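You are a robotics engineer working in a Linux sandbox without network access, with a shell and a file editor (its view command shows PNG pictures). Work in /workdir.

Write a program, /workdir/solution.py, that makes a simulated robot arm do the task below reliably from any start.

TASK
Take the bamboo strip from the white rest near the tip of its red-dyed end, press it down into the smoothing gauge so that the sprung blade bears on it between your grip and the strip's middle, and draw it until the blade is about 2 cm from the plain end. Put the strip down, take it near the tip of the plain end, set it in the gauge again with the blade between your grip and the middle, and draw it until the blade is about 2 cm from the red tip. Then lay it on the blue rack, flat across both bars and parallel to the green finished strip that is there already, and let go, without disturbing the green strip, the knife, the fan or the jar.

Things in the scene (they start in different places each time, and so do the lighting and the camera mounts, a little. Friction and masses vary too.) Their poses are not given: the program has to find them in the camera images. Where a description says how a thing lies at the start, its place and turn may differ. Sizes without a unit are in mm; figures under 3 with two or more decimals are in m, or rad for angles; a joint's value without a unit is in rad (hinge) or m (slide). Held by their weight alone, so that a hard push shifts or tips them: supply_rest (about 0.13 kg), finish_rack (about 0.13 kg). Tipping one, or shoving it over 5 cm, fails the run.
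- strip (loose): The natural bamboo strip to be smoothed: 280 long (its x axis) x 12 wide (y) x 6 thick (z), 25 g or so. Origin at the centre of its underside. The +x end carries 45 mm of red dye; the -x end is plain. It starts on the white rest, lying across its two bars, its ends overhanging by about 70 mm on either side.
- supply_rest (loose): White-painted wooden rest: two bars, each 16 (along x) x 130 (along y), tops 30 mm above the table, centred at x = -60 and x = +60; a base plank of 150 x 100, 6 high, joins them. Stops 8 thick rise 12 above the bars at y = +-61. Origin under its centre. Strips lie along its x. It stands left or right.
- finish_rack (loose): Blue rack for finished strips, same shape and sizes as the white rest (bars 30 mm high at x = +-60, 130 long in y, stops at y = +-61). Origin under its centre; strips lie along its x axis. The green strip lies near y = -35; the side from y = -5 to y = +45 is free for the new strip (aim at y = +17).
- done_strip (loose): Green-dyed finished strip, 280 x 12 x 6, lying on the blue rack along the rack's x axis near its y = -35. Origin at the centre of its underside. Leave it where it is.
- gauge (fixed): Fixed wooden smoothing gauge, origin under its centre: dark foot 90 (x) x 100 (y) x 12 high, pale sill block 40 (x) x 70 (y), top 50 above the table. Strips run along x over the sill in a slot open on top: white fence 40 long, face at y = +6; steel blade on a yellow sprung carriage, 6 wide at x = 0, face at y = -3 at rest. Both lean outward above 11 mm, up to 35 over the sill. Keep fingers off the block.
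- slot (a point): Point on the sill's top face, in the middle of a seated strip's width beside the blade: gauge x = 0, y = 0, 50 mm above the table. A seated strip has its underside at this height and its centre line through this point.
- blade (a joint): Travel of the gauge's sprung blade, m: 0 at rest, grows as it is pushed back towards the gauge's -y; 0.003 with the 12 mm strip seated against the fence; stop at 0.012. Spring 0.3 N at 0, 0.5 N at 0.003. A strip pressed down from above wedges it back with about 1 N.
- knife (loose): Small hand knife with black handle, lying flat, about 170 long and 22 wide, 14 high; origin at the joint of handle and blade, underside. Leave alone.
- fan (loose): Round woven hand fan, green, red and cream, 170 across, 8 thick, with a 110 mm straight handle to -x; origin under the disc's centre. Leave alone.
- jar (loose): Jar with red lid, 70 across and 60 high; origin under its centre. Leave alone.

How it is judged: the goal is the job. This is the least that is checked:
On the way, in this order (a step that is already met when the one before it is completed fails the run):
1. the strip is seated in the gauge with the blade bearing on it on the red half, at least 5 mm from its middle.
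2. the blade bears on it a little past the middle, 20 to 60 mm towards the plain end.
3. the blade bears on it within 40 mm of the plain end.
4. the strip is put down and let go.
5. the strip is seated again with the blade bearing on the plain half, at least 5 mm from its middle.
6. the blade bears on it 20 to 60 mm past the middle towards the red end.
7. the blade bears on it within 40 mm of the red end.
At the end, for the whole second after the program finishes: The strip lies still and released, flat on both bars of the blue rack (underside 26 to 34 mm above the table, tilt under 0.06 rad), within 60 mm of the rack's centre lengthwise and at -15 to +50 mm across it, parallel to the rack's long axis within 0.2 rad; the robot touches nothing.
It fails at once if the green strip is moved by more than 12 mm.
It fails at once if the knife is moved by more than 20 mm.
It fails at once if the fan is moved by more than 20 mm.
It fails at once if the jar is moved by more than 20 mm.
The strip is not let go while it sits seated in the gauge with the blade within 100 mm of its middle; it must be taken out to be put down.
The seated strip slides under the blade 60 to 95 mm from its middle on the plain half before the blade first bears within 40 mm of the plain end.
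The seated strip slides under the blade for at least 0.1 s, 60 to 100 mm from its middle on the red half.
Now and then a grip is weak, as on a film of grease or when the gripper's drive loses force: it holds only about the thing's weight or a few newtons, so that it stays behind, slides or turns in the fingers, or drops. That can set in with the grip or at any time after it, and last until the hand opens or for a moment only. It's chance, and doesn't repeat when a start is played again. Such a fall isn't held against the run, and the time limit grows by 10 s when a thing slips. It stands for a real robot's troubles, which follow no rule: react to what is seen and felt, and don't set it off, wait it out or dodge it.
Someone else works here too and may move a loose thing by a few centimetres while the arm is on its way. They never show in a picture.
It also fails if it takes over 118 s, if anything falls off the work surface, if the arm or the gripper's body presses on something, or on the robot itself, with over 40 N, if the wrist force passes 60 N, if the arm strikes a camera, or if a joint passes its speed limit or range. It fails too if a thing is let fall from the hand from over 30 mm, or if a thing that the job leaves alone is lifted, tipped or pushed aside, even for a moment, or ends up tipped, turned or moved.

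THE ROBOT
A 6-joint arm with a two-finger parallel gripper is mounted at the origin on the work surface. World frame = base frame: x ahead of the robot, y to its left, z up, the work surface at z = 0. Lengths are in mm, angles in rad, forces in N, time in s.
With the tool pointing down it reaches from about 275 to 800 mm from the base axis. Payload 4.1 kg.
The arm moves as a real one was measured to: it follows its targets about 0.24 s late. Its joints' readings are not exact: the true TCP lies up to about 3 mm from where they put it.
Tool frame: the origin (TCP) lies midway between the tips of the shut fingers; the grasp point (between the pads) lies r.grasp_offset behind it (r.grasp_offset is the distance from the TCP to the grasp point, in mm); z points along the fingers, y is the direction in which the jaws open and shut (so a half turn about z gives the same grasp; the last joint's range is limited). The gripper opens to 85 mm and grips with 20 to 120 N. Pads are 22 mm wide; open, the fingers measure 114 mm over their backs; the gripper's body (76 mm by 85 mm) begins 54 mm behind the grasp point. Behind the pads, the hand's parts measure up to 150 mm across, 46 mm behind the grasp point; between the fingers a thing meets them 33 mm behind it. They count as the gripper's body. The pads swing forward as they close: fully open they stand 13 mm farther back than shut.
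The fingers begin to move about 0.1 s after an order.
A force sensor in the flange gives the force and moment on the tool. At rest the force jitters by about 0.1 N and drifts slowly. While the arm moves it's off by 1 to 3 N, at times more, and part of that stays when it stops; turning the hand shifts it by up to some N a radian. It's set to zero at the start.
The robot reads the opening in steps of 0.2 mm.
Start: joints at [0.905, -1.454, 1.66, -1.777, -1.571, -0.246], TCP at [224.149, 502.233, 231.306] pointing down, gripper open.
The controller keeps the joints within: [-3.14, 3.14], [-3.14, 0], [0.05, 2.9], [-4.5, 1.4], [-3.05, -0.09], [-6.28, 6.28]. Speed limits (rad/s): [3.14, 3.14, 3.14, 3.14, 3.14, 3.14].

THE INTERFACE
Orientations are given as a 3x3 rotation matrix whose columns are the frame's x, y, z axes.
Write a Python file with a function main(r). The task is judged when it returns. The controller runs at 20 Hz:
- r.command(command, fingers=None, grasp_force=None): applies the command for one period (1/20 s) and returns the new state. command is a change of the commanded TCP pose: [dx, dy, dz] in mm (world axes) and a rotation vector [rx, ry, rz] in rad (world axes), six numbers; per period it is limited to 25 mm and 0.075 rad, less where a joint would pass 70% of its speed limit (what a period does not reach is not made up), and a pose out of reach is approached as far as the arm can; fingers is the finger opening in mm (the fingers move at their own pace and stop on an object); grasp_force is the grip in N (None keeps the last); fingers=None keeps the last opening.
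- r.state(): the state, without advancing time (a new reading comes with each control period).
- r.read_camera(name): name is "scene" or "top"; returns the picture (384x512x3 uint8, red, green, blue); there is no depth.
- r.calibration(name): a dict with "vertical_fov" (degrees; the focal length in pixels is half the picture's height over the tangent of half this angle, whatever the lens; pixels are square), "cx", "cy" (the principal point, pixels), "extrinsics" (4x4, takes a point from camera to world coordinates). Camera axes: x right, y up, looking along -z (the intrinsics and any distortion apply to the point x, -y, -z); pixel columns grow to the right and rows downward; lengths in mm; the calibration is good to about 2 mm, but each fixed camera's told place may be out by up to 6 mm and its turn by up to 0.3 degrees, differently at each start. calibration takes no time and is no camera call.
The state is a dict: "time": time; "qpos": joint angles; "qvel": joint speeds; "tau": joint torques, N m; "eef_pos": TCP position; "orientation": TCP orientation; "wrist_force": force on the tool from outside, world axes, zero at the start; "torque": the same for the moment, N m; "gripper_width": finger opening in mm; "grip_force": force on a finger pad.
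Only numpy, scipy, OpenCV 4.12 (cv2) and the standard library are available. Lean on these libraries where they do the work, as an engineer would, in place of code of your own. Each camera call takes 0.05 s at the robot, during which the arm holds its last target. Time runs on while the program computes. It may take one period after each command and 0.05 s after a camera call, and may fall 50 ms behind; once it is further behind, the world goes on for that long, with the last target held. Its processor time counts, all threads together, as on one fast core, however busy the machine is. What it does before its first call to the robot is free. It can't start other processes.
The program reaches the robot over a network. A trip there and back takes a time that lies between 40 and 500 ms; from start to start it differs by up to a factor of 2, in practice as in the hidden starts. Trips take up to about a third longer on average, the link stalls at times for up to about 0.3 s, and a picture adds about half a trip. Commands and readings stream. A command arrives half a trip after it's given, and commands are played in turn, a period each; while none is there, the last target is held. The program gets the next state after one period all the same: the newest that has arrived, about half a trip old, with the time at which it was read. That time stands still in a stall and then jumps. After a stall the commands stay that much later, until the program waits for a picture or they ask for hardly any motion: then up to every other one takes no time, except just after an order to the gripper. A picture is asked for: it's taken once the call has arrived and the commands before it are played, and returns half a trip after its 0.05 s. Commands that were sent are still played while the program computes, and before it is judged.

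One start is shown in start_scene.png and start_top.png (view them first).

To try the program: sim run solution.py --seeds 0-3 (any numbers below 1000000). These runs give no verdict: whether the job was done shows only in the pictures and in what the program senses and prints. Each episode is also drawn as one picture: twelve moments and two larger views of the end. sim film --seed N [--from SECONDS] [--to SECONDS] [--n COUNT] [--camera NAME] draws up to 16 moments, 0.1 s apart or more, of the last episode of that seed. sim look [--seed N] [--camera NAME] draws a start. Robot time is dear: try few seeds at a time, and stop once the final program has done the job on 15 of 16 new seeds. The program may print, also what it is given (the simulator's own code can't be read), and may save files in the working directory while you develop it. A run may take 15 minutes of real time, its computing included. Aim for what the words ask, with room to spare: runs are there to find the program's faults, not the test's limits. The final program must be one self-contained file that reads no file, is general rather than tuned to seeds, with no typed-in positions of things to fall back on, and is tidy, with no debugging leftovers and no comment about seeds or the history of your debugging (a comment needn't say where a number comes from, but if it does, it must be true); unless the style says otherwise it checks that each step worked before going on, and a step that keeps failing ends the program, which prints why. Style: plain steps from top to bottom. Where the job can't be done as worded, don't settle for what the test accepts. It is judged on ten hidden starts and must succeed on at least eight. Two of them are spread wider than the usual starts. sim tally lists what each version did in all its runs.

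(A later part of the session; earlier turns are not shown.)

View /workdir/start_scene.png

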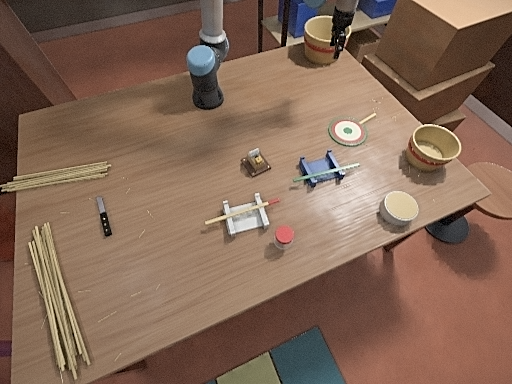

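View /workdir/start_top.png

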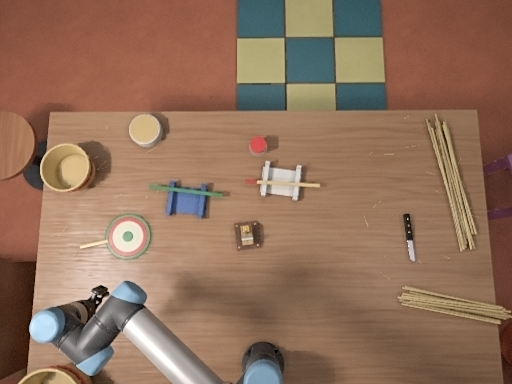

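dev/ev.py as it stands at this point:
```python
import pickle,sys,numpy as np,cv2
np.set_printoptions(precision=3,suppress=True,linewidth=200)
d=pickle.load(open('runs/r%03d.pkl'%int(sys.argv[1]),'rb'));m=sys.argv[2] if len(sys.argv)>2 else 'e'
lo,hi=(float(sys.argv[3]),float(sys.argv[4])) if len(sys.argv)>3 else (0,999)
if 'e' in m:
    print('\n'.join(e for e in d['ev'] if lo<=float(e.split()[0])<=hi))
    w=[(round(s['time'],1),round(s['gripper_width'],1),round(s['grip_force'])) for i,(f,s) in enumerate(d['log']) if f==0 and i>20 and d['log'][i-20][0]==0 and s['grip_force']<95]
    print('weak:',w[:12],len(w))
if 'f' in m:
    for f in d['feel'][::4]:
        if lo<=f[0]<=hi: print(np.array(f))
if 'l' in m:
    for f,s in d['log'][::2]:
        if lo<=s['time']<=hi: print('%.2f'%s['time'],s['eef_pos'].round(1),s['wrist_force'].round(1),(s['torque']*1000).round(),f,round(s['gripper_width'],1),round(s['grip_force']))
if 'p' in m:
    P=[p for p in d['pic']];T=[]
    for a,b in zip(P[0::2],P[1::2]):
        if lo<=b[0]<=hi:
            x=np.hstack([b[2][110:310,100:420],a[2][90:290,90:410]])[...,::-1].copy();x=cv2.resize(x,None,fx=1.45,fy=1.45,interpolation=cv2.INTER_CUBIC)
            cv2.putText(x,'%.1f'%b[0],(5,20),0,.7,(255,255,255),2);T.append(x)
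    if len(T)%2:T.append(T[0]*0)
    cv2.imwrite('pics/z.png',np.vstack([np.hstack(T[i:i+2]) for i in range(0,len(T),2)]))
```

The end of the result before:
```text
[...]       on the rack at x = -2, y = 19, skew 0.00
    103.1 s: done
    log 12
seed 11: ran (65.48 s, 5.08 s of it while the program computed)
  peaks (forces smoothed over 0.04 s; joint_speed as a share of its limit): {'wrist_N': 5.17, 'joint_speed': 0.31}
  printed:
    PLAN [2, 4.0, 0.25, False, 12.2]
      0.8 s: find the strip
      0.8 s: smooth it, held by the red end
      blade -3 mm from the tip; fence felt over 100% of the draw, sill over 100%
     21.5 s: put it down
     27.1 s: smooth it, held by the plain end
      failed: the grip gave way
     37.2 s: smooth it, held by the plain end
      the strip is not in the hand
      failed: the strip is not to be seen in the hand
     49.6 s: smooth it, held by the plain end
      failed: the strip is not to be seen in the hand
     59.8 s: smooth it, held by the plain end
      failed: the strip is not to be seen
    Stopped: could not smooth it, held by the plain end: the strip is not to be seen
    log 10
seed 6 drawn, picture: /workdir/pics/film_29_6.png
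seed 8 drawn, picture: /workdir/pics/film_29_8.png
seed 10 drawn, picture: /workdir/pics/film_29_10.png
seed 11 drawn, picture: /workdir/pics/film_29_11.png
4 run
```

```bash
cd /workdir; python3 dev/ev.py 10 ep 15 70 | cut -c1-170; cp pics/z.png pics/z1.png; python3 dev/ev.py 12 ep 8 45| cut -c1-170;cp pics/z.png pics/z2.png; python3 dev/ev.py 12 e 68 76| cut -c1-170; python3 dev/ev.py 9 e 9 32| cut -c1-170;  python3 dev/ev.py 11 e 35 72| cut -c1-170
```

View /workdir/pics/z1.png

View /workdir/pics/z2.png

```text
 16.6 seat [458.39 175.37  48.11   1.34   0.     0.  ] lever 80.4 off [-41.61   0.36  -0.89]
 21.5 locate_strip r36 d=[22.98 -0.2   0.75] dax=[-0.01  0.19 -3.22] -> [472.23 236.36  51.32] [ 0.24  0.97 -0.02] seen 0.78 0.09
 21.5 measure_held True grip 99.0 held [-99.02  -0.33   4.  ] [100.     0.33   0.  ] shift [ 5.49 -2.68  0.  ]
 21.5 >>   blade -3 mm from the tip; fence felt over 100% of the draw, sill over 100%
 21.5 draw [495.61 332.64  48.11   1.33  -0.01   0.  ]
 21.5 >>  21.5 s: put it down
 22.3 plan_laying rest [ 0.  0. 33.] hand [517.96 380.98  30.     1.55   0.     0.  ]
 24.0 locate_strip r36 d=[-18.     0.5    0.18] dax=[-0.    0.17  0.49] -> [482.77 240.3  106.18] [0.02 1.   0.  ] seen 0.90 0.17
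 24.0 measure_held True grip 117.0 held [-117.02   -0.58    4.  ] [100.    0.5   0. ] shift [ 6.19 -2.69  0.  ]
 24.0 refind rest [516.51 282.14   1.54]
 24.0 plan_laying rest [ 0.  0. 33.] hand [520.32 399.1   30.     1.53   0.     0.  ]
 27.1 let_go done [520.32 399.1  112.     1.53   0.     0.  ]
 27.1 >>  27.1 s: smooth it, held by the plain end
 27.1 plan_grasp (np.float64(15.0), array([512.61, 162.2 ,  29.  ,   1.54,  -0.  ,   0.  ]), 44)
 27.1 plan_grasp (np.float64(15.0), array([512.61, 162.2 ,  29.  ,   1.54,  -0.  ,   0.  ]), 44)
 29.6 locate_strip r60 d=[-2.    0.52  0.6 ] dax=[-0.01 -0.14  1.26] -> [515.93 280.16  33.6 ] [0.03 1.   0.01] seen 0.89 0.93
 29.6 plan_grasp (np.float64(15.0), array([511.85, 160.22,  29.  ,   1.54,  -0.  ,   0.  ]), 44)
 33.8 locate_strip r36 d=[ 4.   -0.11 -1.63] dax=[-0.   -0.53  0.03] -> [516.18 284.15  56.37] [0.04 1.   0.  ] seen 0.72 0.98
 33.8 measure_held True grip -121.6 held [121.6   -0.65   4.  ] [100.    -0.53   0.  ] shift [ 6.74 -2.71  0.  ]
 34.4 pick_up done [511.3  160.24 102.     1.54   0.     0.  ]
 36.7 locate_strip r36 d=[ 3.   -0.97  0.38] dax=[-0.   -0.01  0.24] -> [453.28 148.01 101.38] [0.23 0.97 0.  ] seen 0.79 0.96
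 36.7 measure_held True grip -122.8 held [122.8   -0.67   4.  ] [100.    -0.55   0.  ] shift [ 5.81 -2.5   0.  ]
 36.9 INJECT
 37.2 seat RAISED the grip gave way
 37.2 >>   failed: the grip gave way
 37.2 >>  37.2 s: smooth it, held by the plain end
 38.2 measure_held RAISED the strip is not in the hand
 38.2 >>   the strip is not in the hand
 39.3 let_go done [424.61  26.75 112.     1.34   0.     0.  ]
 40.4 locate_strip r60 d=[ 30.38  11.36 -11.46] dax=[-14.07  25.39 -29.5 ] -> [448.84 178.42  36.09] [-0.05  0.88 -0.47] seen 0.72 0.80
 40.4 recover done [424.61  26.75 112.     1.34   0.     0.  ]
 40.4 plan_grasp (np.float64(15.0), array([448.95, 176.53,  32.57,   1.63,   0.49,   0.  ]), 44)
 42.9 locate_strip r60 d=[-29.85  -1.72  18.4 ] dax=[  6.5  -19.69  21.49] -> [452.34 148.73  54.49] [ 0.14  0.96 -0.26] seen 0.67 0.78
 42.9 refind rest [515.44 281.67   1.56]
 42.9 refind rack [ 581.55 -279.96    1.59]
 42.9 plan_grasp (np.float64(15.0), array([452.19, 147.71,  50.63,   1.43,   0.26,   0.  ]), 44)
 47.2 locate_strip r36 d=[23.24  3.69 -8.13] dax=[ -7.56  20.52 -14.77] -> [452.05 172.27  71.36] [-0.07  0.91 -0.41] seen 0.71 0.93
 47.2 locate_strip r36 d=[ 36.8   24.06 -34.19] dax=[-0.75 23.42  4.47] -> [433.86 188.63  45.3 ] [-0.11  0.89 -0.45] seen 0.59 0.87
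 47.2 locate_strip r36 d=[ 34.79  18.59 -26.28] dax=[13.18 19.96 21.21] -> [438.98 185.84  53.21] [-0.07  0.88 -0.48] seen 0.58 0.84
 47.2 locate_strip r36 d=[ 30.04   5.05 -10.6 ] dax=[-12.79  20.05 -43.47] -> [451.69 179.19  68.89] [-0.07  0.89 -0.45] seen 0.67 0.98
 47.2 locate_strip r36 d=[ 27.16   3.16 -77.66] dax=[9.91 0.48 6.32] -> [453.15 176.07   1.83] [ 0.08  0.58 -0.81] seen 0.45 0.00
 47.2 measure_held RAISED the strip is not to be seen in the hand
 49.6 let_go done [454.22 161.6  112.     1.43   0.26   0.  ]
 49.6 pick_up RAISED the strip is not to be seen in the hand
 49.6 >>   failed: the strip is not to be seen in the hand
 49.6 >>  49.6 s: smooth it, held by the plain end
 50.9 locate_strip r60 d=[ 38.03  14.53 -21.32] dax=[ -8.54  20.17 -17.01] -> [443.47 188.47  33.17] [-0.07  0.9  -0.43] seen 0.63 0.99
 50.9 recover done [454.22 161.6  112.     1.43   0.26   0.  ]
 50.9 plan_grasp (np.float64(15.0), array([445.05, 168.75,  38.13,   1.65,   0.44,   0.  ]), 44)
 52.7 locate_strip r60 d=[-23.65  -3.44  14.6 ] dax=[  4.15 -12.6   12.65] -> [448.79 165.16  47.77] [ 0.05  0.95 -0.3 ] seen 0.70 0.93
 52.7 refind rest [515.44 281.7    1.56]
 52.7 refind rack [ 581.56 -279.97    1.59]
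 52.7 plan_grasp (np.float64(15.0), array([448.72, 163.96,  43.96,   1.52,   0.31,   0.  ]), 44)
 57.3 locate_strip r36 d=[ 31.93  18.47 -29.17] dax=[-10.92  25.48 -16.95] -> [432.02 198.02  43.6 ] [-0.21  0.86 -0.47] seen 0.74 0.82
 57.3 locate_strip r36 d=[ 18.86  14.34 -21.46] dax=[-14.99  25.01 -40.91] -> [435.46 184.75  51.31] [-0.21  0.86 -0.47] seen 0.78 0.52
 57.3 locate_strip r36 d=[  6.65   9.68 -13.59] dax=[ -8.21  18.16 -58.92] -> [439.46 172.31  59.18] [-0.13  0.91 -0.4 ] seen 0.72 0.58
 57.3 locate_strip r36 d=[ 27.62  17.09 -27.06] dax=[ 0.11 24.76  6.35] -> [433.18 193.64  45.71] [-0.2   0.86 -0.47] seen 0.76 0.72
 57.3 locate_strip r36 d=[ -5.83   5.11 -25.74] dax=[ 10.6   14.66 -53.7 ] -> [443.38 159.61  47.03] [-0.09  0.99 -0.06] seen 0.67 0.07
 57.3 measure_held RAISED the strip is not to be seen in the hand
 59.8 let_go done [449.71 182.67 112.     1.52   0.31   0.  ]
 59.8 pick_up RAISED the strip is not to be seen in the hand
 59.8 >>   failed: the strip is not to be seen in the hand
 59.8 >>  59.8 s: smooth it, held by the plain end
 61.0 locate_strip r60 d=[16.97  3.49 -8.2 ] dax=[ -6.51  12.62 -13.96] -> [446.2  182.29  39.57] [-0.08  0.89 -0.44] seen 0.68 0.47
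 63.9 locate_strip r60 d=[ 3.   -1.76 -0.25] dax=[-0.17 -5.77 -0.81] -> [351.   569.45  24.75] [ 0.93 -0.36 -0.01] seen 0.54 0.01
 63.9 recover RAISED the strip is not to be seen
 63.9 >>   failed: the strip is not to be seen
 63.9 >> Stopped: could not smooth it, held by the plain end: the strip is not to be seen
weak: [(37.2, 11.8, 4), (37.3, 12.2, 0), (37.4, 12.2, 0), (37.4, 12.2, 0), (37.5, 11.7, 0), (37.5, 5.0, 0), (38.2, 0.0, 0), (38.3, 0.0, 0), (38.3, 0.0, 0), (38.4, 0.0, 0)
  9.9 locate_strip r36 d=[-2.   -0.19  0.38] dax=[-0.02 -1.02  1.7 ] -> [624.67 -70.91  58.38] [-0.05  1.    0.02] seen 1.00 0.25
  9.9 measure_held True grip 120.8 held [-120.82    1.23    4.  ] [99.99 -1.02  0.  ] shift [0.59 1.7  0.  ]
 10.5 pick_up done [618.69  50.95 102.     1.63   0.     0.  ]
 11.8 INJECT
 12.8 locate_strip r36 d=[ 2.99  3.07 -2.89] dax=[-0.18 -2.92  5.24] -> [513.4    2.21  98.11] [0.2  0.98 0.05] seen 1.00 0.29
 12.8 measure_held True grip 119.7 held [-119.57    4.71    4.  ] [99.92 -3.94  0.  ] shift [0.23 1.76 0.  ]
 12.8 seat RAISED the strip has slipped in the fingers
 12.8 >>   failed: the strip has slipped in the fingers
 12.8 >>  12.8 s: smooth it, held by the red end
 13.9 locate_strip r36 d=[  7.6   -2.87 -43.83] dax=[-5.88  1.83 33.75] -> [517.36   7.36  57.17] [0.17 0.93 0.34] seen 0.87 0.17
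 13.9 measure_held False grip 119.0 held [-112.08    2.26  -39.83] [94.12 -1.88 33.75] shift [-0.48  1.87  0.  ]
 13.9 >>   the grip is too poor to carry the strip
 18.6 let_go done [487.12 117.71 112.     1.41   0.     0.  ]
 18.6 set_down_nearby done [487.12 117.71 112.     1.41   0.     0.  ]
 19.9 locate_strip r60 d=[-3.18 -0.16  2.19] dax=[-0.15  0.94  1.6 ] -> [466.95   4.2   16.39] [0.17 0.98 0.1 ] seen 1.00 0.91
 19.9 recover done [487.12 117.71 112.     1.41   0.     0.  ]
 19.9 plan_grasp (np.float64(15.0), array([463.69, -15.05,  10.49,   1.4 ,  -0.1 ,   0.  ]), 44)
 22.4 locate_strip r60 d=[-1.06 -0.22  0.61] dax=[-0. -0.  0.] -> [466.99   3.12  16.99] [0.17 0.98 0.1 ] seen 0.99 0.92
 22.4 plan_grasp (np.float64(15.0), array([463.73, -16.14,  11.1 ,   1.4 ,  -0.1 ,   0.  ]), 44)
 27.6 let_go done [462.13 -25.64 112.     1.4   -0.1    0.  ]
 27.6 pick_up RAISED the grip gave way
 27.6 >>   failed: the grip gave way
 27.6 >>  27.6 s: smooth it, held by the red end
 29.0 locate_strip r60 d=[ 0.01  1.   -0.08] dax=[ 0.03 -1.45 -0.41] -> [466.01   3.29  16.92] [0.18 0.98 0.09] seen 0.98 0.92
 29.0 recover done [462.13 -25.64 112.     1.4   -0.1    0.  ]
 29.0 plan_grasp (np.float64(15.0), array([462.47, -15.94,  11.1 ,   1.39,  -0.09,   0.  ]), 44)
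 30.9 locate_strip r60 d=[ 0.96 -0.24  0.46] dax=[-0. -0.  0.] -> [466.41   4.19  17.37] [0.18 0.98 0.09] seen 0.98 0.93
 30.9 plan_grasp (np.float64(15.0), array([462.87, -15.03,  11.56,   1.39,  -0.09,   0.  ]), 44)
 35.7 locate_strip r36 d=[-0.98  0.76 -0.23] dax=[-0.09 -1.35  0.88] -> [465.49   3.36  42.14] [0.19 0.98 0.1 ] seen 0.94 0.93
 35.7 measure_held True grip -19.6 held [19.61 -0.27  4.  ] [99.99 -1.35  0.  ] shift [0.52 1.69 0.  ]
 36.4 pick_up done [461.88 -14.85 102.     1.39  -0.09   0.  ]
 36.4 plan_laying rest [ 0.  0. 33.] hand [644.03 -87.55  30.     1.7    0.     0.  ]
 38.7 locate_strip r36 d=[-1.    1.07 -1.41] dax=[-0.    0.38 -0.38] -> [601.27 -63.78 104.59] [-0.11  0.99 -0.  ] seen 0.88 0.96
 38.7 measure_held True grip -19.2 held [19.22 -0.19  4.  ] [100.    -0.98   0.  ] shift [1.51 1.81 0.  ]
 38.7 refind rest [643.45 -70.91   1.69]
 38.7 plan_laying rest [ 0.  0. 33.] hand [645.64 -90.    30.     1.69   0.     0.  ]
 42.0 let_go done [645.64 -90.   112.     1.69   0.     0.  ]
 42.0 plan_grasp (np.float64(15.0), array([629.75,  48.31,  29.  ,   1.69,  -0.  ,   0.  ]), 44)
 44.2 locate_strip r60 d=[-3.   -0.99  1.47] dax=[-0.01  0.1   1.44] -> [644.77 -73.78  34.47] [-0.12  0.99  0.01] seen 0.99 0.87
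 44.2 plan_grasp (np.float64(15.0), array([630.95,  45.43,  29.  ,   1.69,  -0.  ,   0.  ]), 44)
weak: [(25.5, 12.0, 1), (25.5, 12.0, 1), (25.6, 12.0, 1), (25.6, 12.0, 1), (25.7, 12.0, 1), (25.7, 12.0, 1), (25.8, 12.0, 1), (25.8, 12.0, 1), (25.9, 12.0, 1), (25.9, 12.
 70.2 locate_strip r60 d=[4.   0.02 1.74] dax=[-0. -0.  0.] -> [641.74 -63.73  34.74] [-0.12  0.99  0.  ] seen 0.99 0.96
 70.2 plan_grasp (np.float64(15.0), array([ 655.61, -182.93,   29.  ,    1.69,   -0.  ,    0.  ]), 44)
 74.9 let_go done [ 655.61 -182.93  112.      1.69    0.      0.  ]
 74.9 pick_up RAISED the grip gave way
 74.9 >>   failed: the grip gave way
 74.9 >>  74.9 s: smooth it, held by the plain end
weak: [(25.5, 12.0, 1), (25.5, 12.0, 1), (25.6, 12.0, 1), (25.6, 12.0, 1), (25.7, 12.0, 1), (25.7, 12.0, 1), (25.8, 12.0, 1), (25.8, 12.0, 1), (25.9, 12.0, 1), (25.9, 12.
  9.1 let_go done [549.6  363.02 112.     1.55   0.     0.  ]
  9.1 pick_up RAISED the grip gave way
  9.1 >>   failed: the grip gave way
  9.1 >>   9.1 s: smooth it, held by the red end
 10.3 locate_strip r60 d=[2.   1.03 2.34] dax=[-0.   -0.72 -0.16] -> [546.44 245.06  35.34] [ 0.03  1.   -0.  ] seen 0.88 0.56
 10.3 recover done [549.6  363.02 112.     1.55   0.     0.  ]
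 10.3 plan_grasp (np.float64(15.0), array([549.47, 365.02,  29.  ,   1.55,   0.  ,   0.  ]), 44)
 10.3 plan_grasp (np.float64(15.0), array([549.47, 365.02,  29.  ,   1.55,   0.  ,   0.  ]), 44)
 12.2 locate_strip r60 d=[-3.   -0.24  2.82] dax=[-0.    0.02  0.22] -> [546.61 242.06  35.82] [0.03 1.   0.  ] seen 0.94 0.20
 12.2 plan_grasp (np.float64(15.0), array([549.61, 362.02,  29.  ,   1.55,  -0.  ,   0.  ]), 44)
 16.4 locate_strip r36 d=[1.   0.82 1.53] dax=[-0.01 -0.19  1.11] -> [545.82 243.08  59.53] [0.03 1.   0.01] seen 0.88 0.08
 16.4 measure_held True grip 119.6 held [-119.61    0.22    4.  ] [100.    -0.19   0.  ] shift [2.83 1.42 0.  ]
 17.0 pick_up done [549.02 362.03 102.     1.55   0.     0.  ]
 20.4 locate_strip r36 d=[ 1.    1.35 -2.25] dax=[-0.1  -2.27  3.81] -> [ 581.04 -151.66   98.75] [0.07 1.   0.04] seen 0.99 0.07
 20.4 measure_held True grip 119.2 held [-119.21    2.93    4.  ] [99.97 -2.46  0.  ] shift [1.49 1.48 0.  ]
 27.0 seat [586.15 -16.93  57.89   1.55   0.     0.  ] lever 88.2 off [-31.05   2.65   8.89]
 31.9 locate_strip r36 d=[28.55 -1.19 -8.44] dax=[0.04 2.64 7.22] -> [588.85  43.67  59.07] [0.04 1.   0.03] seen 0.91 0.00
 31.9 measure_held False grip 90.3 held [-90.33  -0.17  -3.08] [99.74  0.18  7.21] shift [2.69 1.43 0.  ]
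 31.9 >>   blade -9 mm from the tip; fence felt over 80% of the draw, sill over 100%
 31.9 draw [592.11 133.99  57.89   1.53   0.05   0.  ]
 31.9 >>  31.9 s: put it down
weak: [(7.2, 12.0, 2), (7.2, 12.0, 2), (7.3, 12.0, 2), (7.3, 12.0, 2), (7.4, 12.0, 2), (7.5, 12.0, 2), (7.5, 12.0, 2), (7.5, 12.0, 2), (7.6, 12.0, 2), (7.6, 12.0, 2), (7.
 36.7 locate_strip r36 d=[1.   1.48 0.59] dax=[-0.05 -0.38  3.13] -> [417.03  24.96 101.59] [-0.13  0.99  0.03] seen 0.83 0.98
 36.7 measure_held True grip -120.0 held [120.03  -1.51   4.  ] [99.99 -1.26  0.  ] shift [ 1.43 -0.23 -0.  ]
 40.5 INJECT
 44.2 seat RAISED the strip does not seat against fence and sill
 44.2 >>   failed: the strip does not seat against fence and sill
 44.2 >>  44.2 s: smooth it, held by the plain end
 45.1 locate_strip r36 d=[ 1.   -0.64  6.19] dax=[-0.29 -0.51  7.59] -> [420.75   5.73  55.69] [-0.13  0.99  0.08] seen 0.69 0.98
 45.1 measure_held False grip -121.5 held [121.01  -2.13  10.19] [99.7  -1.76  7.59] shift [ 1.4  -0.23 -0.  ]
 47.4 locate_strip r36 d=[-11.89  -0.61 -43.53] dax=[ -7.8    1.21 -38.7 ] -> [422.88  -5.55  59.44] [-0.14  0.91 -0.39] seen 0.74 0.86
 47.4 measure_held False grip -117.5 held [112.45  -0.48 -34.12] [ 94.88  -0.42 -31.59] shift [-0.63 -0.54 -0.  ]
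 47.4 >>   the strip has slipped in the fingers
 52.0 let_go done [ 388.96 -113.9   112.      1.72    0.      0.  ]
 52.0 set_down_nearby done [ 388.96 -113.9   112.      1.72    0.      0.  ]
 53.3 locate_strip r60 d=[ 9.    6.9  -7.23] dax=[-0.03  1.33 -1.84] -> [364.74   2.34   7.77] [-0.16  0.99 -0.02] seen 0.72 0.89
 53.3 recover done [ 388.96 -113.9   112.      1.72    0.      0.  ]
 53.3 plan_grasp (np.float64(15.0), array([ 383.92, -116.12,    2.  ,    1.73,    0.  ,    0.  ]), 44)
 53.3 plan_grasp (np.float64(15.0), array([ 383.92, -116.12,    2.  ,    1.73,    0.  ,    0.  ]), 44)
 55.1 locate_strip r60 d=[-1.   -0.27  8.26] dax=[-0.01  0.26  1.02] -> [365.17   1.39  11.26] [-0.16  0.99  0.01] seen 0.72 0.88
 55.1 plan_grasp (np.float64(15.0), array([ 384.65, -117.01,    2.  ,    1.73,   -0.  ,    0.  ]), 44)
 59.7 locate_strip r36 d=[ 3.   -0.47  3.73] dax=[-0.03 -0.47 -2.58] -> [365.15   4.43  31.73] [-0.16  0.99 -0.03] seen 0.71 0.90
 59.7 measure_held True grip -121.3 held [121.28  -0.57   1.  ] [100.    -0.47   0.  ] shift [-0.53 -0.53 -0.  ]
 60.5 pick_up done [ 384.55 -117.03  102.      1.73    0.      0.  ]
 60.5 plan_laying rest [ 0.  0. 33.] hand [526.44  11.89  40.23   1.52  -0.     0.7 ]
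 62.7 locate_strip r36 d=[-1.   -2.43  8.9 ] dax=[-0.03 -0.71  2.46] -> [496.55 130.89 114.9 ] [0.07 1.   0.02] seen 0.67 0.90
 62.7 measure_held True grip -120.8 held [120.75  -1.43   1.  ] [99.99 -1.18  0.  ] shift [-2.09 -0.44 -0.  ]
 62.7 refind rest [533.94 132.43   1.51]
 62.7 plan_laying rest [ 0.  0. 33.] hand [525.94  11.93  40.24   1.52  -0.01   0.7 ]
 66.6 let_go done [586.28   8.25 112.     1.52  -0.01   0.7 ]
 66.6 plan_grasp (np.float64(15.0), array([526.63,  12.65,  29.  ,   1.51,  -0.  ,   0.  ]), 44)
 68.8 locate_strip r60 d=[ 0.   -4.31  5.33] dax=[-0.04 -1.96  2.04] -> [538.24 132.17  38.33] [0.08 1.   0.02] seen 0.84 0.96
 68.8 plan_grasp (np.float64(15.0), array([528.59,  12.56,  29.  ,   1.49,  -0.  ,   0.  ]), 44)
weak: [] 0
```

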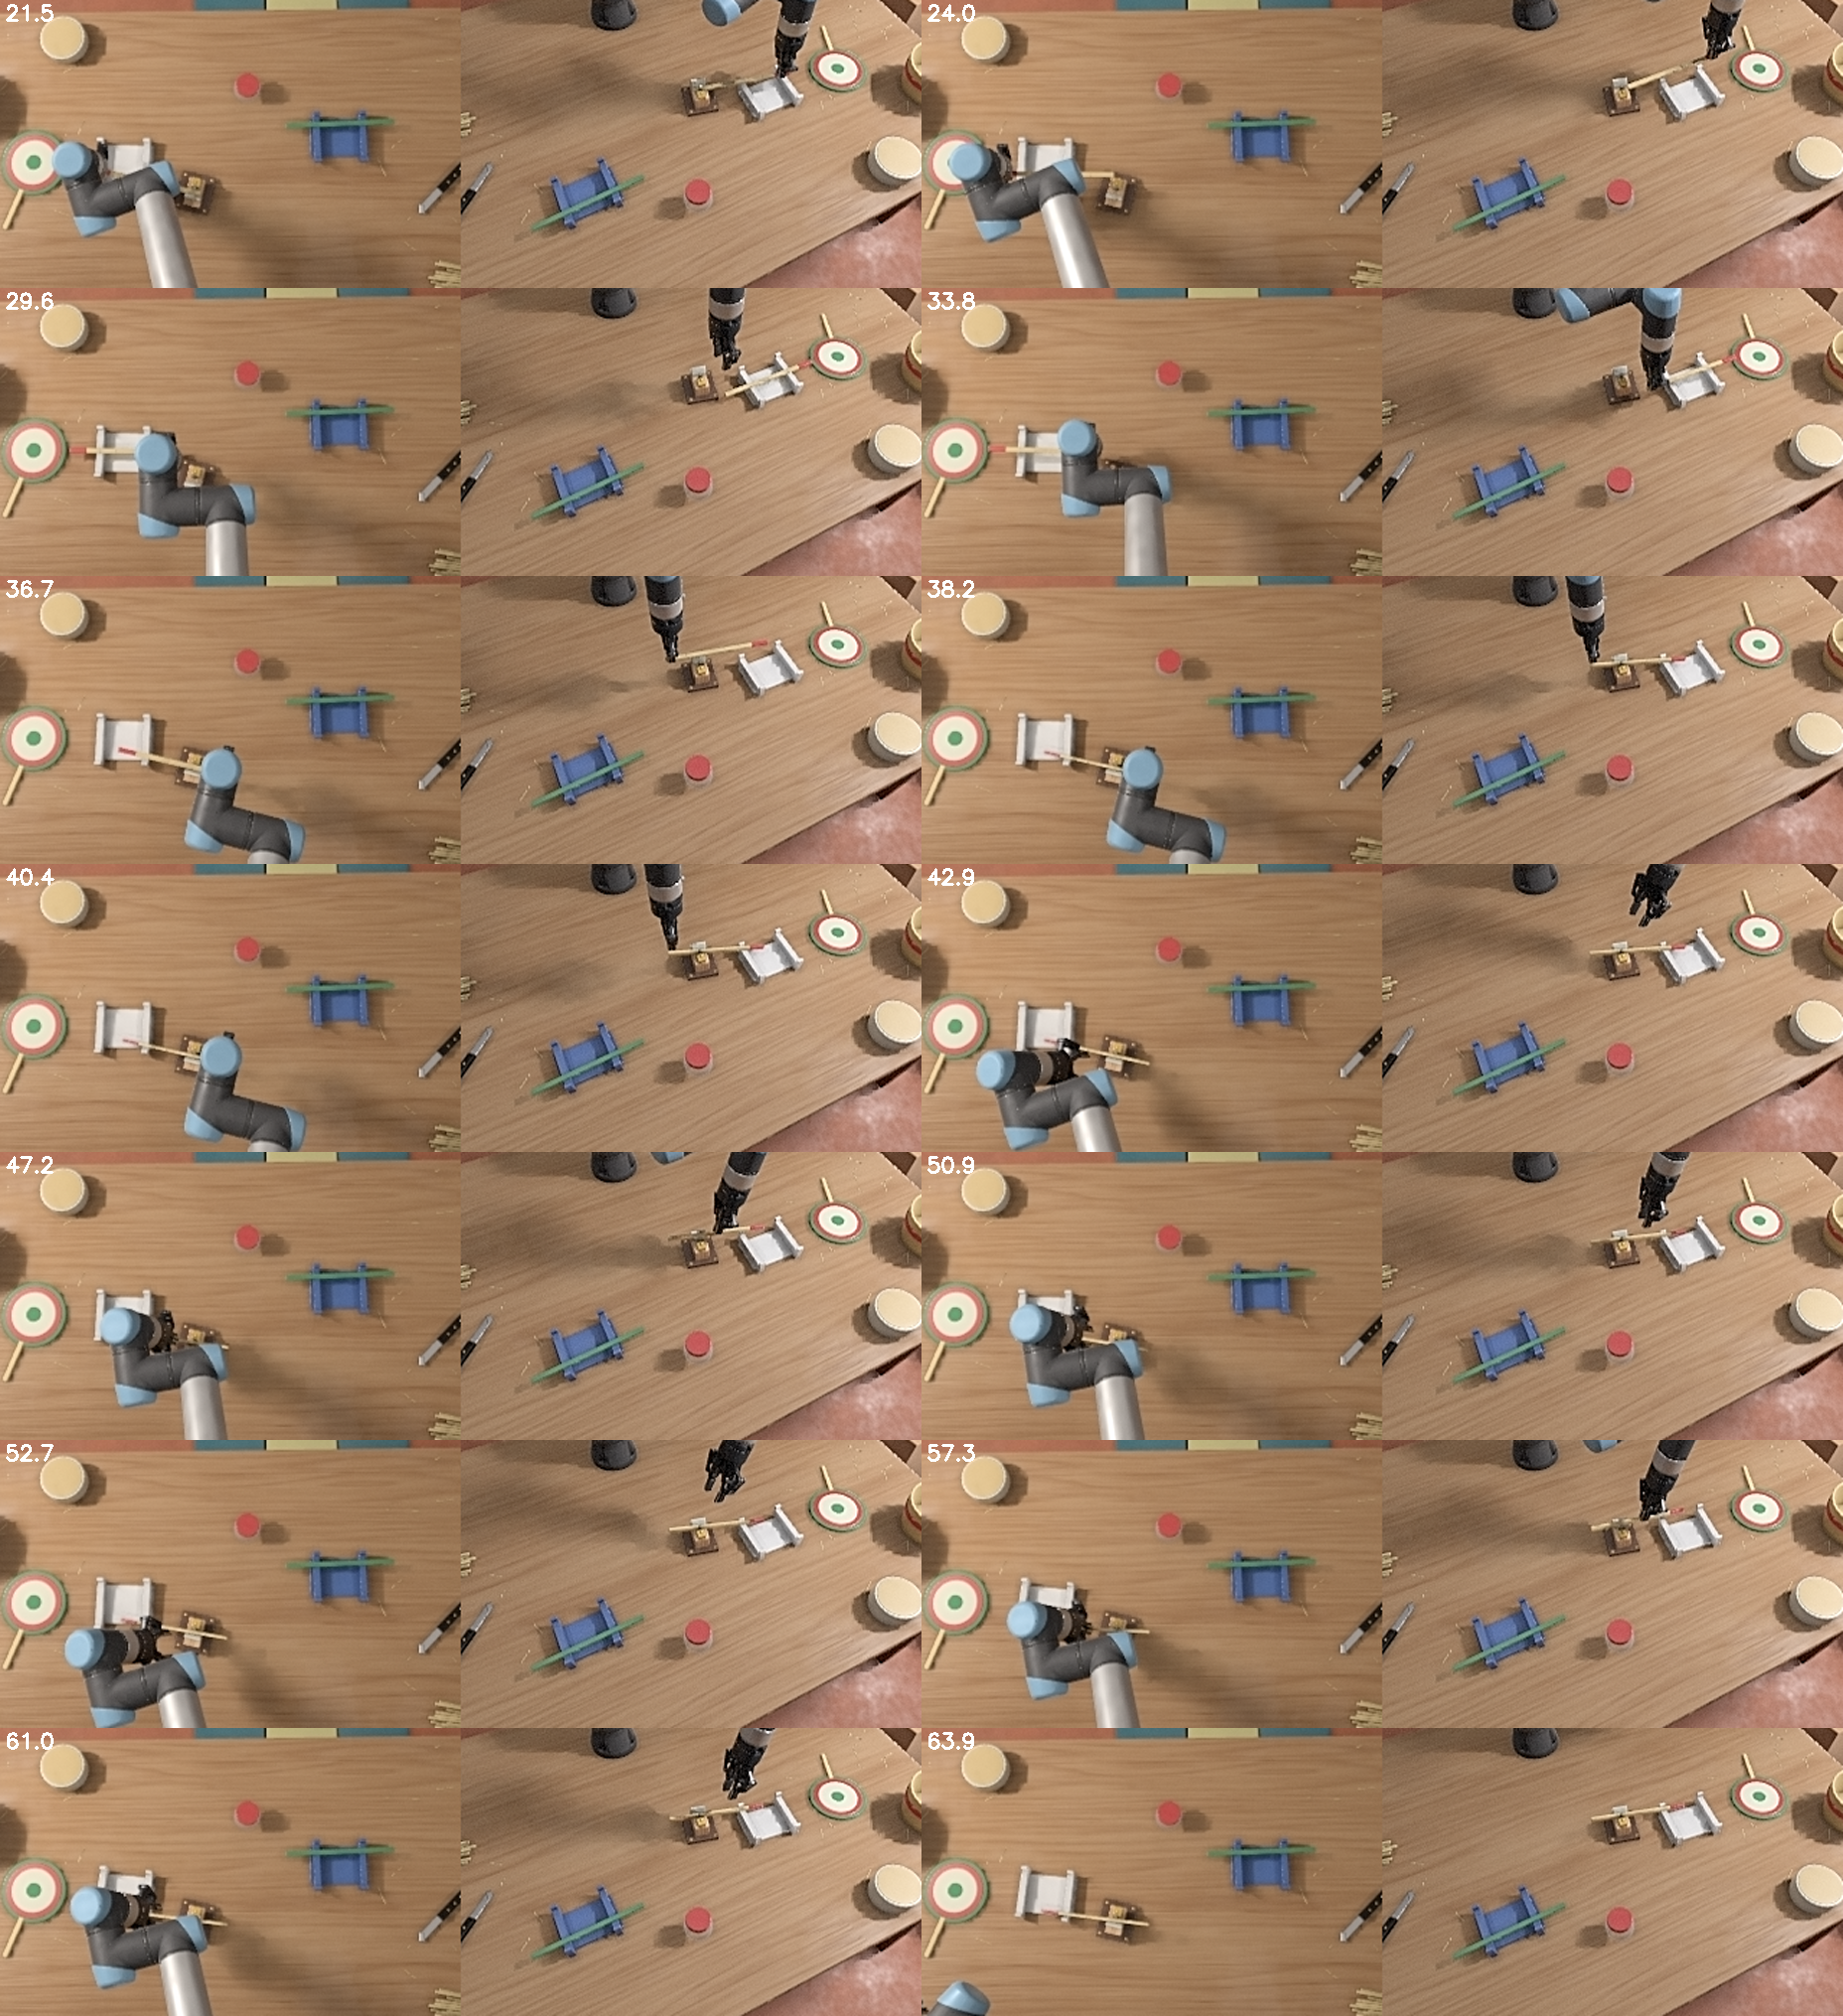

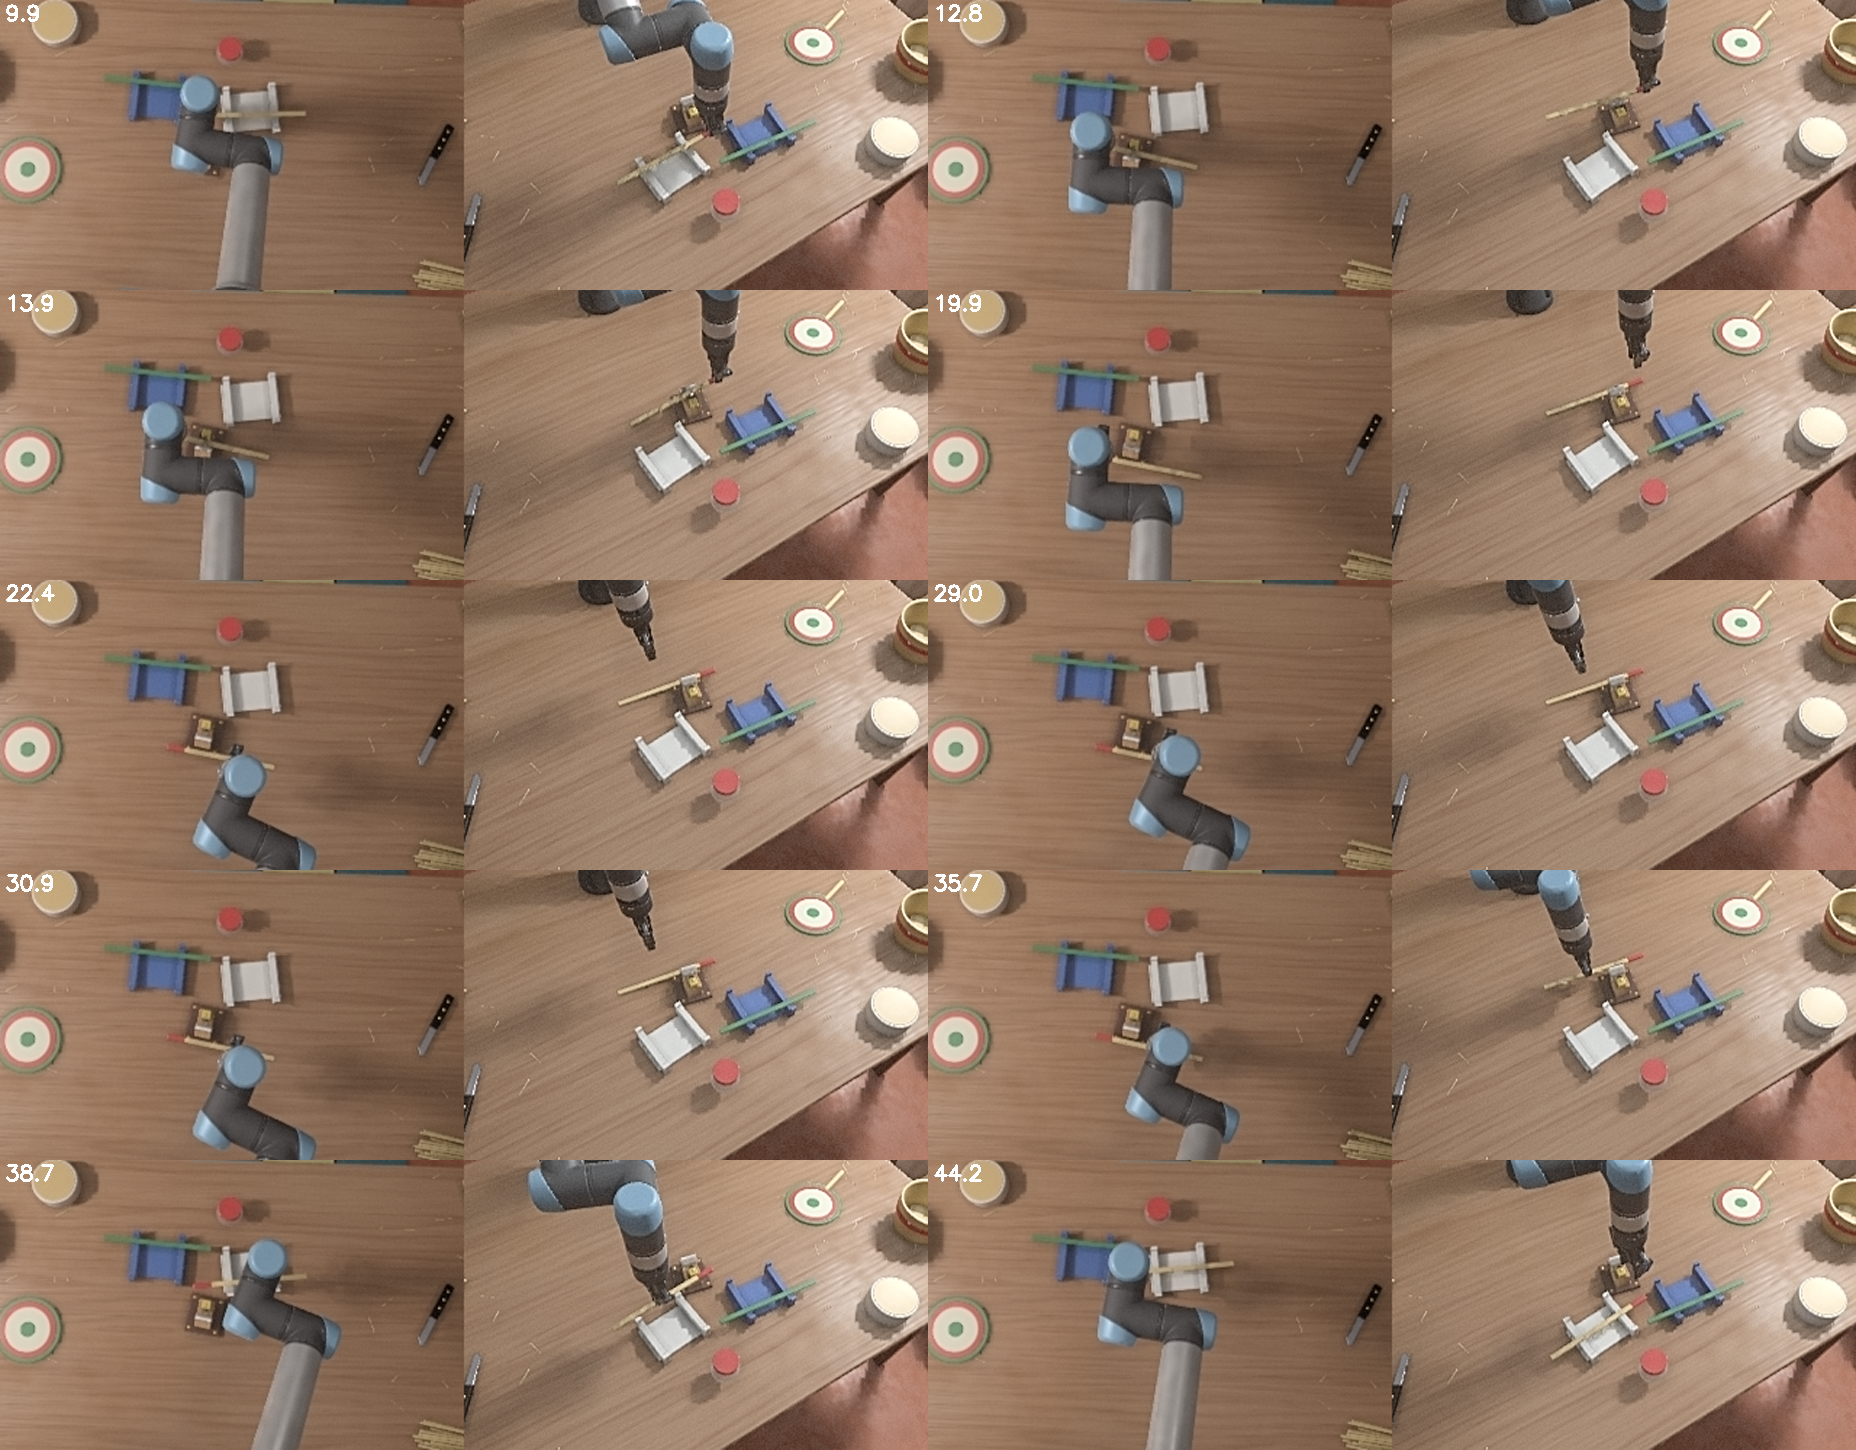

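```bash
cd /workdir; python3 dev/ev.py 9 fp 16 32; python3 dev/ev.py 9 l 17 24.2
```

View /workdir/pics/z.png

```text
[ 22.917  72.      2.139 349.965  50.      1.548   0.      0.     12.151]
[ 23.083  72.8     2.444 343.568  49.986   1.548   0.      0.     13.117]
[ 23.308  73.6     2.293 596.427  49.989   1.548   0.      0.     13.176]
[  23.517   74.4      1.269 1723.158   50.212    1.548    0.       0.      13.048]
[  23.717   75.2      0.761 2034.266   50.768    1.548    0.       0.      12.978]
[  23.908   76.       0.541 1996.405   51.364    1.548    0.       0.      11.611]
[  24.1     76.8      0.339 1922.392   51.946    1.548    0.       0.      11.267]
[  24.317   77.6      0.356 1840.789   52.507    1.548    0.       0.      10.199]
[  24.508   78.4      0.296 1798.99    53.04     1.548    0.       0.       9.701]
[  24.717   79.2      0.402 1703.042   53.551    1.548    0.       0.       8.944]
[  24.917   80.       0.367 1625.916   54.04     1.548    0.       0.       8.833]
[  25.117   80.8      0.298 1554.093   54.507    1.548    0.       0.       8.775]
[  25.292   81.6      0.287 1495.973   54.953    1.548    0.       0.       8.574]
[  25.517   82.4      0.275 1419.574   55.375    1.548    0.       0.       7.731]
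[  25.717   83.2      0.272 1340.726   55.779    1.548    0.       0.       6.964]
[  25.908   84.       0.286 1295.64    56.157    1.548    0.       0.       6.866]
[  26.092   84.8      0.391 1257.979   56.524    1.548    0.       0.       6.201]
[  26.317   85.6      0.378 1188.13    56.868    1.548    0.       0.       5.432]
[  26.517   86.4      0.376 1148.08    57.197    1.548    0.       0.       5.468]
[  26.725   87.2      0.297 1108.079   57.513    1.548    0.       0.       5.573]
[  26.9     88.       0.179 1087.056   57.813    1.548    0.       0.       5.358]
[  27.05    88.272   -0.516 1116.671   57.888    1.548    0.002    0.       5.47 ]
[  27.25    89.49    -1.091 1117.489   57.888    1.548    0.005    0.       5.239]
[  27.458   93.546   -1.409 1094.174   57.888    1.548    0.008    0.       4.889]
[  27.667  101.713   -1.394 1032.966   57.888    1.547    0.011    0.       4.527]
[ 27.85  111.253  -0.88  989.381  57.888   1.547   0.013   0.      3.625]
[ 28.042 120.793  -0.185 959.588  57.888   1.546   0.015   0.      3.908]
[ 28.242 130.333   0.273 904.044  57.888   1.545   0.018   0.      4.121]
[ 28.458 139.873   0.497 895.027  57.888   1.544   0.02    0.      3.694]
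[ 28.642 149.413   0.566 909.376  57.888   1.542   0.022   0.      3.362]
[ 28.858 158.953   0.513 911.314  57.888   1.541   0.024   0.      3.393]
[ 29.067 168.493   0.386 902.823  57.888   1.54    0.026   0.      2.274]
[ 29.267 178.033   0.162 912.057  57.888   1.538   0.028   0.      3.745]
[ 29.467 187.574  -0.071 893.851  57.888   1.537   0.031   0.      2.888]
[ 29.667 197.114  -0.282 890.81   57.888   1.536   0.033   0.      2.213]
[ 29.867 206.654  -0.364 887.743  57.888   1.536   0.035   0.      3.163]
[ 30.067 216.194  -0.35  842.882  57.888   1.535   0.037   0.      1.86 ]
[ 30.25  225.734  -0.271 848.959  57.888   1.534   0.04    0.      2.175]
[ 30.458 233.901  -0.515 796.85   57.888   1.534   0.042   0.      2.811]
[ 30.667 237.957  -0.403 797.961  57.888   1.533   0.044   0.      1.805]
[ 30.842 239.175  -0.405 757.079  57.888   1.533   0.046   0.      1.467]
17.02 [551.8 363.4  62.4] [-2.2 -0.7 -1.3] [ 47.  58. -41.] 0 7.8 108
17.05 [551.8 363.4  65.3] [-1.9  0.  -0.8] [ 52.  43. -22.] 0 7.8 108
17.22 [552.  363.5  82.5] [-2.2  0.2 -0.7] [ 62.  61. -30.] 0 7.8 108
17.27 [552.  363.6  87.5] [-2.6  0.9 -0.1] [ 68.  78. -34.] 0 7.8 108
17.41 [552.1 363.5  96.7] [-1.5  1.2 -0.3] [ 59.  35. -19.] 0 7.8 108
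17.52 [552.1 362.1  99.8] [-1.9  0.6 -0.6] [101.  65. -42.] 0 7.8 108
17.61 [552.3 358.7 100.8] [-2.4  1.1 -1.2] [146.  97. -28.] 0 7.8 108
17.72 [553.2 350.4 101.4] [-1.8  0.8 -0.2] [127.  67. -40.] 0 7.8 108
17.81 [554.4 339.5 101.5] [-2.2  1.1 -0.6] [134.  76. -32.] 0 7.8 108
17.90 [555.9 325.2 101.4] [-1.8  0.2  1.3] [ 97.  29. -28.] 0 7.8 108
18.02 [558.4 302.8 101.2] [-2.4  1.3 -0.4] [117.  66. -38.] 0 7.8 108
18.12 [560.9 280.2 101. ] [-1.9  0.3 -0. ] [ 88.  42. -20.] 0 7.8 108
18.22 [563.5 255.2 100.7] [-2.   0.8 -0.4] [ 79.  35. -24.] 0 7.8 108
18.32 [566.4 228.3 100.4] [-2.6  0.2 -0.7] [ 57.  45. -33.] 0 7.8 108
18.41 [569.  202.5 100. ] [-1.9  1.2  0.3] [74. 33. -7.] 0 7.8 108
18.49 [571.5 178.5  99.7] [-2.2  1.1 -0. ] [ 53.  55. -36.] 0 7.8 108
18.62 [575.1 142.3  99.2] [-2.1  0.8 -0.4] [ 36.  65. -53.] 0 7.8 108
18.71 [577.7 116.2  98.9] [-0.2 -0.4  0.4] [ 27.  34. -26.] 0 7.8 108
18.82 [580.6  86.4  98.5] [-1.5  0.8  0.4] [ 34.  48. -33.] 0 7.8 108
18.89 [582.4  66.9  98.2] [-1.8  0.1 -0.5] [ 16.  19. -15.] 0 7.8 108
19.01 [584.9  39.   97.9] [-3.3  0.6  0.4] [  1.  50. -39.] 0 7.8 108
19.12 [586.9  16.4  97.6] [-1.5 -0.9  0.9] [-27.  27. -37.] 0 7.8 108
19.18 [588.    4.4  97.4] [-2.8  0.2  0.4] [-28.  33. -37.] 0 7.8 108
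19.32 [589.5 -14.2  97.2] [-1.5  0.2 -0.3] [-20.   9.   3.] 0 7.8 108
19.39 [590.1 -21.2  97.1] [-2.  -0.4 -0.1] [-37.  29. -28.] 0 7.8 108
19.52 [590.5 -27.7  97. ] [-2.4  0.3 -0.5] [  9.  54. -39.] 0 7.8 108
19.61 [590.7 -29.8  97. ] [-1.4 -0.4 -0.2] [ 15.  35. -35.] 0 7.8 108
20.62 [590.8 -31.8  97. ] [-1.9  0.5  0.4] [ 31.  17. -21.] 0 7.7 108
20.72 [590.8 -31.8  97. ] [-1.9  0.3  0.5] [ 35.  13. -19.] 0 7.7 108
20.82 [590.8 -31.8  96.9] [-1.8  0.4  0.5] [ 38.  19. -16.] 0 7.7 108
20.92 [590.8 -31.8  96.2] [-1.9  0.6  0.9] [ 40.  29. -34.] 0 7.7 108
20.99 [590.7 -31.8  95.2] [-2.2  0.6  0.4] [ 28.  33. -44.] 0 7.7 108
21.10 [590.6 -31.8  93.6] [-1.4 -0.5  0. ] [ 32.  33. -52.] 0 7.7 108
21.22 [590.5 -31.8  92.4] [-1.8  0.3 -0.7] [ 42.  43. -39.] 0 7.7 108
21.31 [590.5 -31.8  91.4] [-1.1  0.   0.3] [ 21.  18. -32.] 0 7.7 108
21.42 [590.5 -31.8  89.9] [-2.3  0.2  0.7] [ -2. 118. -71.] 0 7.7 108
21.52 [590.5 -31.8  88.2] [-2.5  0.5  0.4] [  1. 149. -70.] 0 7.7 108
21.60 [590.5 -31.8  86.4] [-1.9 -0.   0.8] [ 10. 152. -72.] 0 7.7 108
21.71 [590.5 -31.8  83.7] [-2.5  0.5  0.8] [ -8. 169. -64.] 0 7.7 108
21.81 [590.5 -31.8  80.9] [-2.5  0.3  0.5] [ 10. 187. -72.] 0 7.7 108
21.90 [590.5 -31.8  78.1] [-3.   1.1  0.7] [  4. 231. -81.] 0 7.7 108
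22.02 [590.6 -31.9  74.5] [-2.4  1.3  4.5] [-121.  221.  -75.] 0 7.7 109
22.09 [590.5 -31.8  71.9] [-3.6  1.2  0. ] [ 79. 256. -73.] 0 7.7 108
22.22 [590.4 -31.8  68. ] [-3.   0.8  0.5] [ 19. 231. -76.] 0 7.7 108
22.32 [590.4 -31.8  64.8] [-3.4  0.7 -0.3] [ 43. 234. -67.] 0 7.7 108
22.42 [590.4 -31.8  61.8] [-3.2  0.1  1.1] [ -38.  276. -112.] 0 7.7 108
22.52 [590.6 -31.9  59. ] [-3.8  1.3  3.9] [-150.  355. -129.] 0 7.7 109
22.61 [590.7 -31.9  57.1] [-3.4  1.5  5.7] [-214.  401. -124.] 0 7.7 109
22.69 [590.8 -31.9  55.4] [-3.1  2.9  7.1] [-245.  440. -120.] 0 7.7 109
22.81 [590.9 -31.9  53.5] [-3.4  3.2 10.2] [-247.  493. -151.] 0 7.7 109
22.92 [591.  -31.9  52.3] [-3.8  3.8 12.2] [-287.  539. -178.] 0 7.7 110
23.02 [591.1 -31.9  51.6] [-4.1  3.7 13.1] [-272.  588. -198.] 0 7.7 110
23.08 [591.1 -31.9  51.4] [-4.3  3.5 13.1] [-278.  608. -210.] 0 7.7 110
23.19 [591.1 -31.9  51.2] [-4.1  3.  13.3] [-306.  623. -209.] 0 7.7 110
23.31 [591.1 -31.8  51.1] [-4.4  2.2 13.2] [-532.  584. -203.] 0 7.7 110
23.42 [591.1 -31.7  51.1] [-3.9  0.  13.1] [-1086.   485.  -165.] 0 7.7 110
23.52 [591.1 -31.7  51.2] [-3.7 -2.3 13. ] [-1669.   393.  -140.] 0 7.7 110
23.61 [591.  -31.6  51.2] [-3.4 -3.3 13.3] [-1971.   339.  -118.] 0 7.7 110
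23.72 [591.  -31.2  51.2] [-3.4 -3.3 13. ] [-1986.   289.  -103.] 0 7.7 110
23.82 [590.9 -30.8  51.3] [-3.1 -3.2 12.6] [-1998.   265.   -89.] 0 7.7 110
23.91 [590.9 -30.4  51.4] [-2.6 -3.2 11.6] [-1950.   236.   -85.] 0 7.7 110
24.01 [590.8 -30.   51.6] [-2.1 -3.3 11.5] [-1930.   223.   -63.] 0 7.7 110
24.10 [590.7 -29.7  51.8] [-2.1 -3.3 11.3] [-1878.   184.   -72.] 0 7.7 110
```

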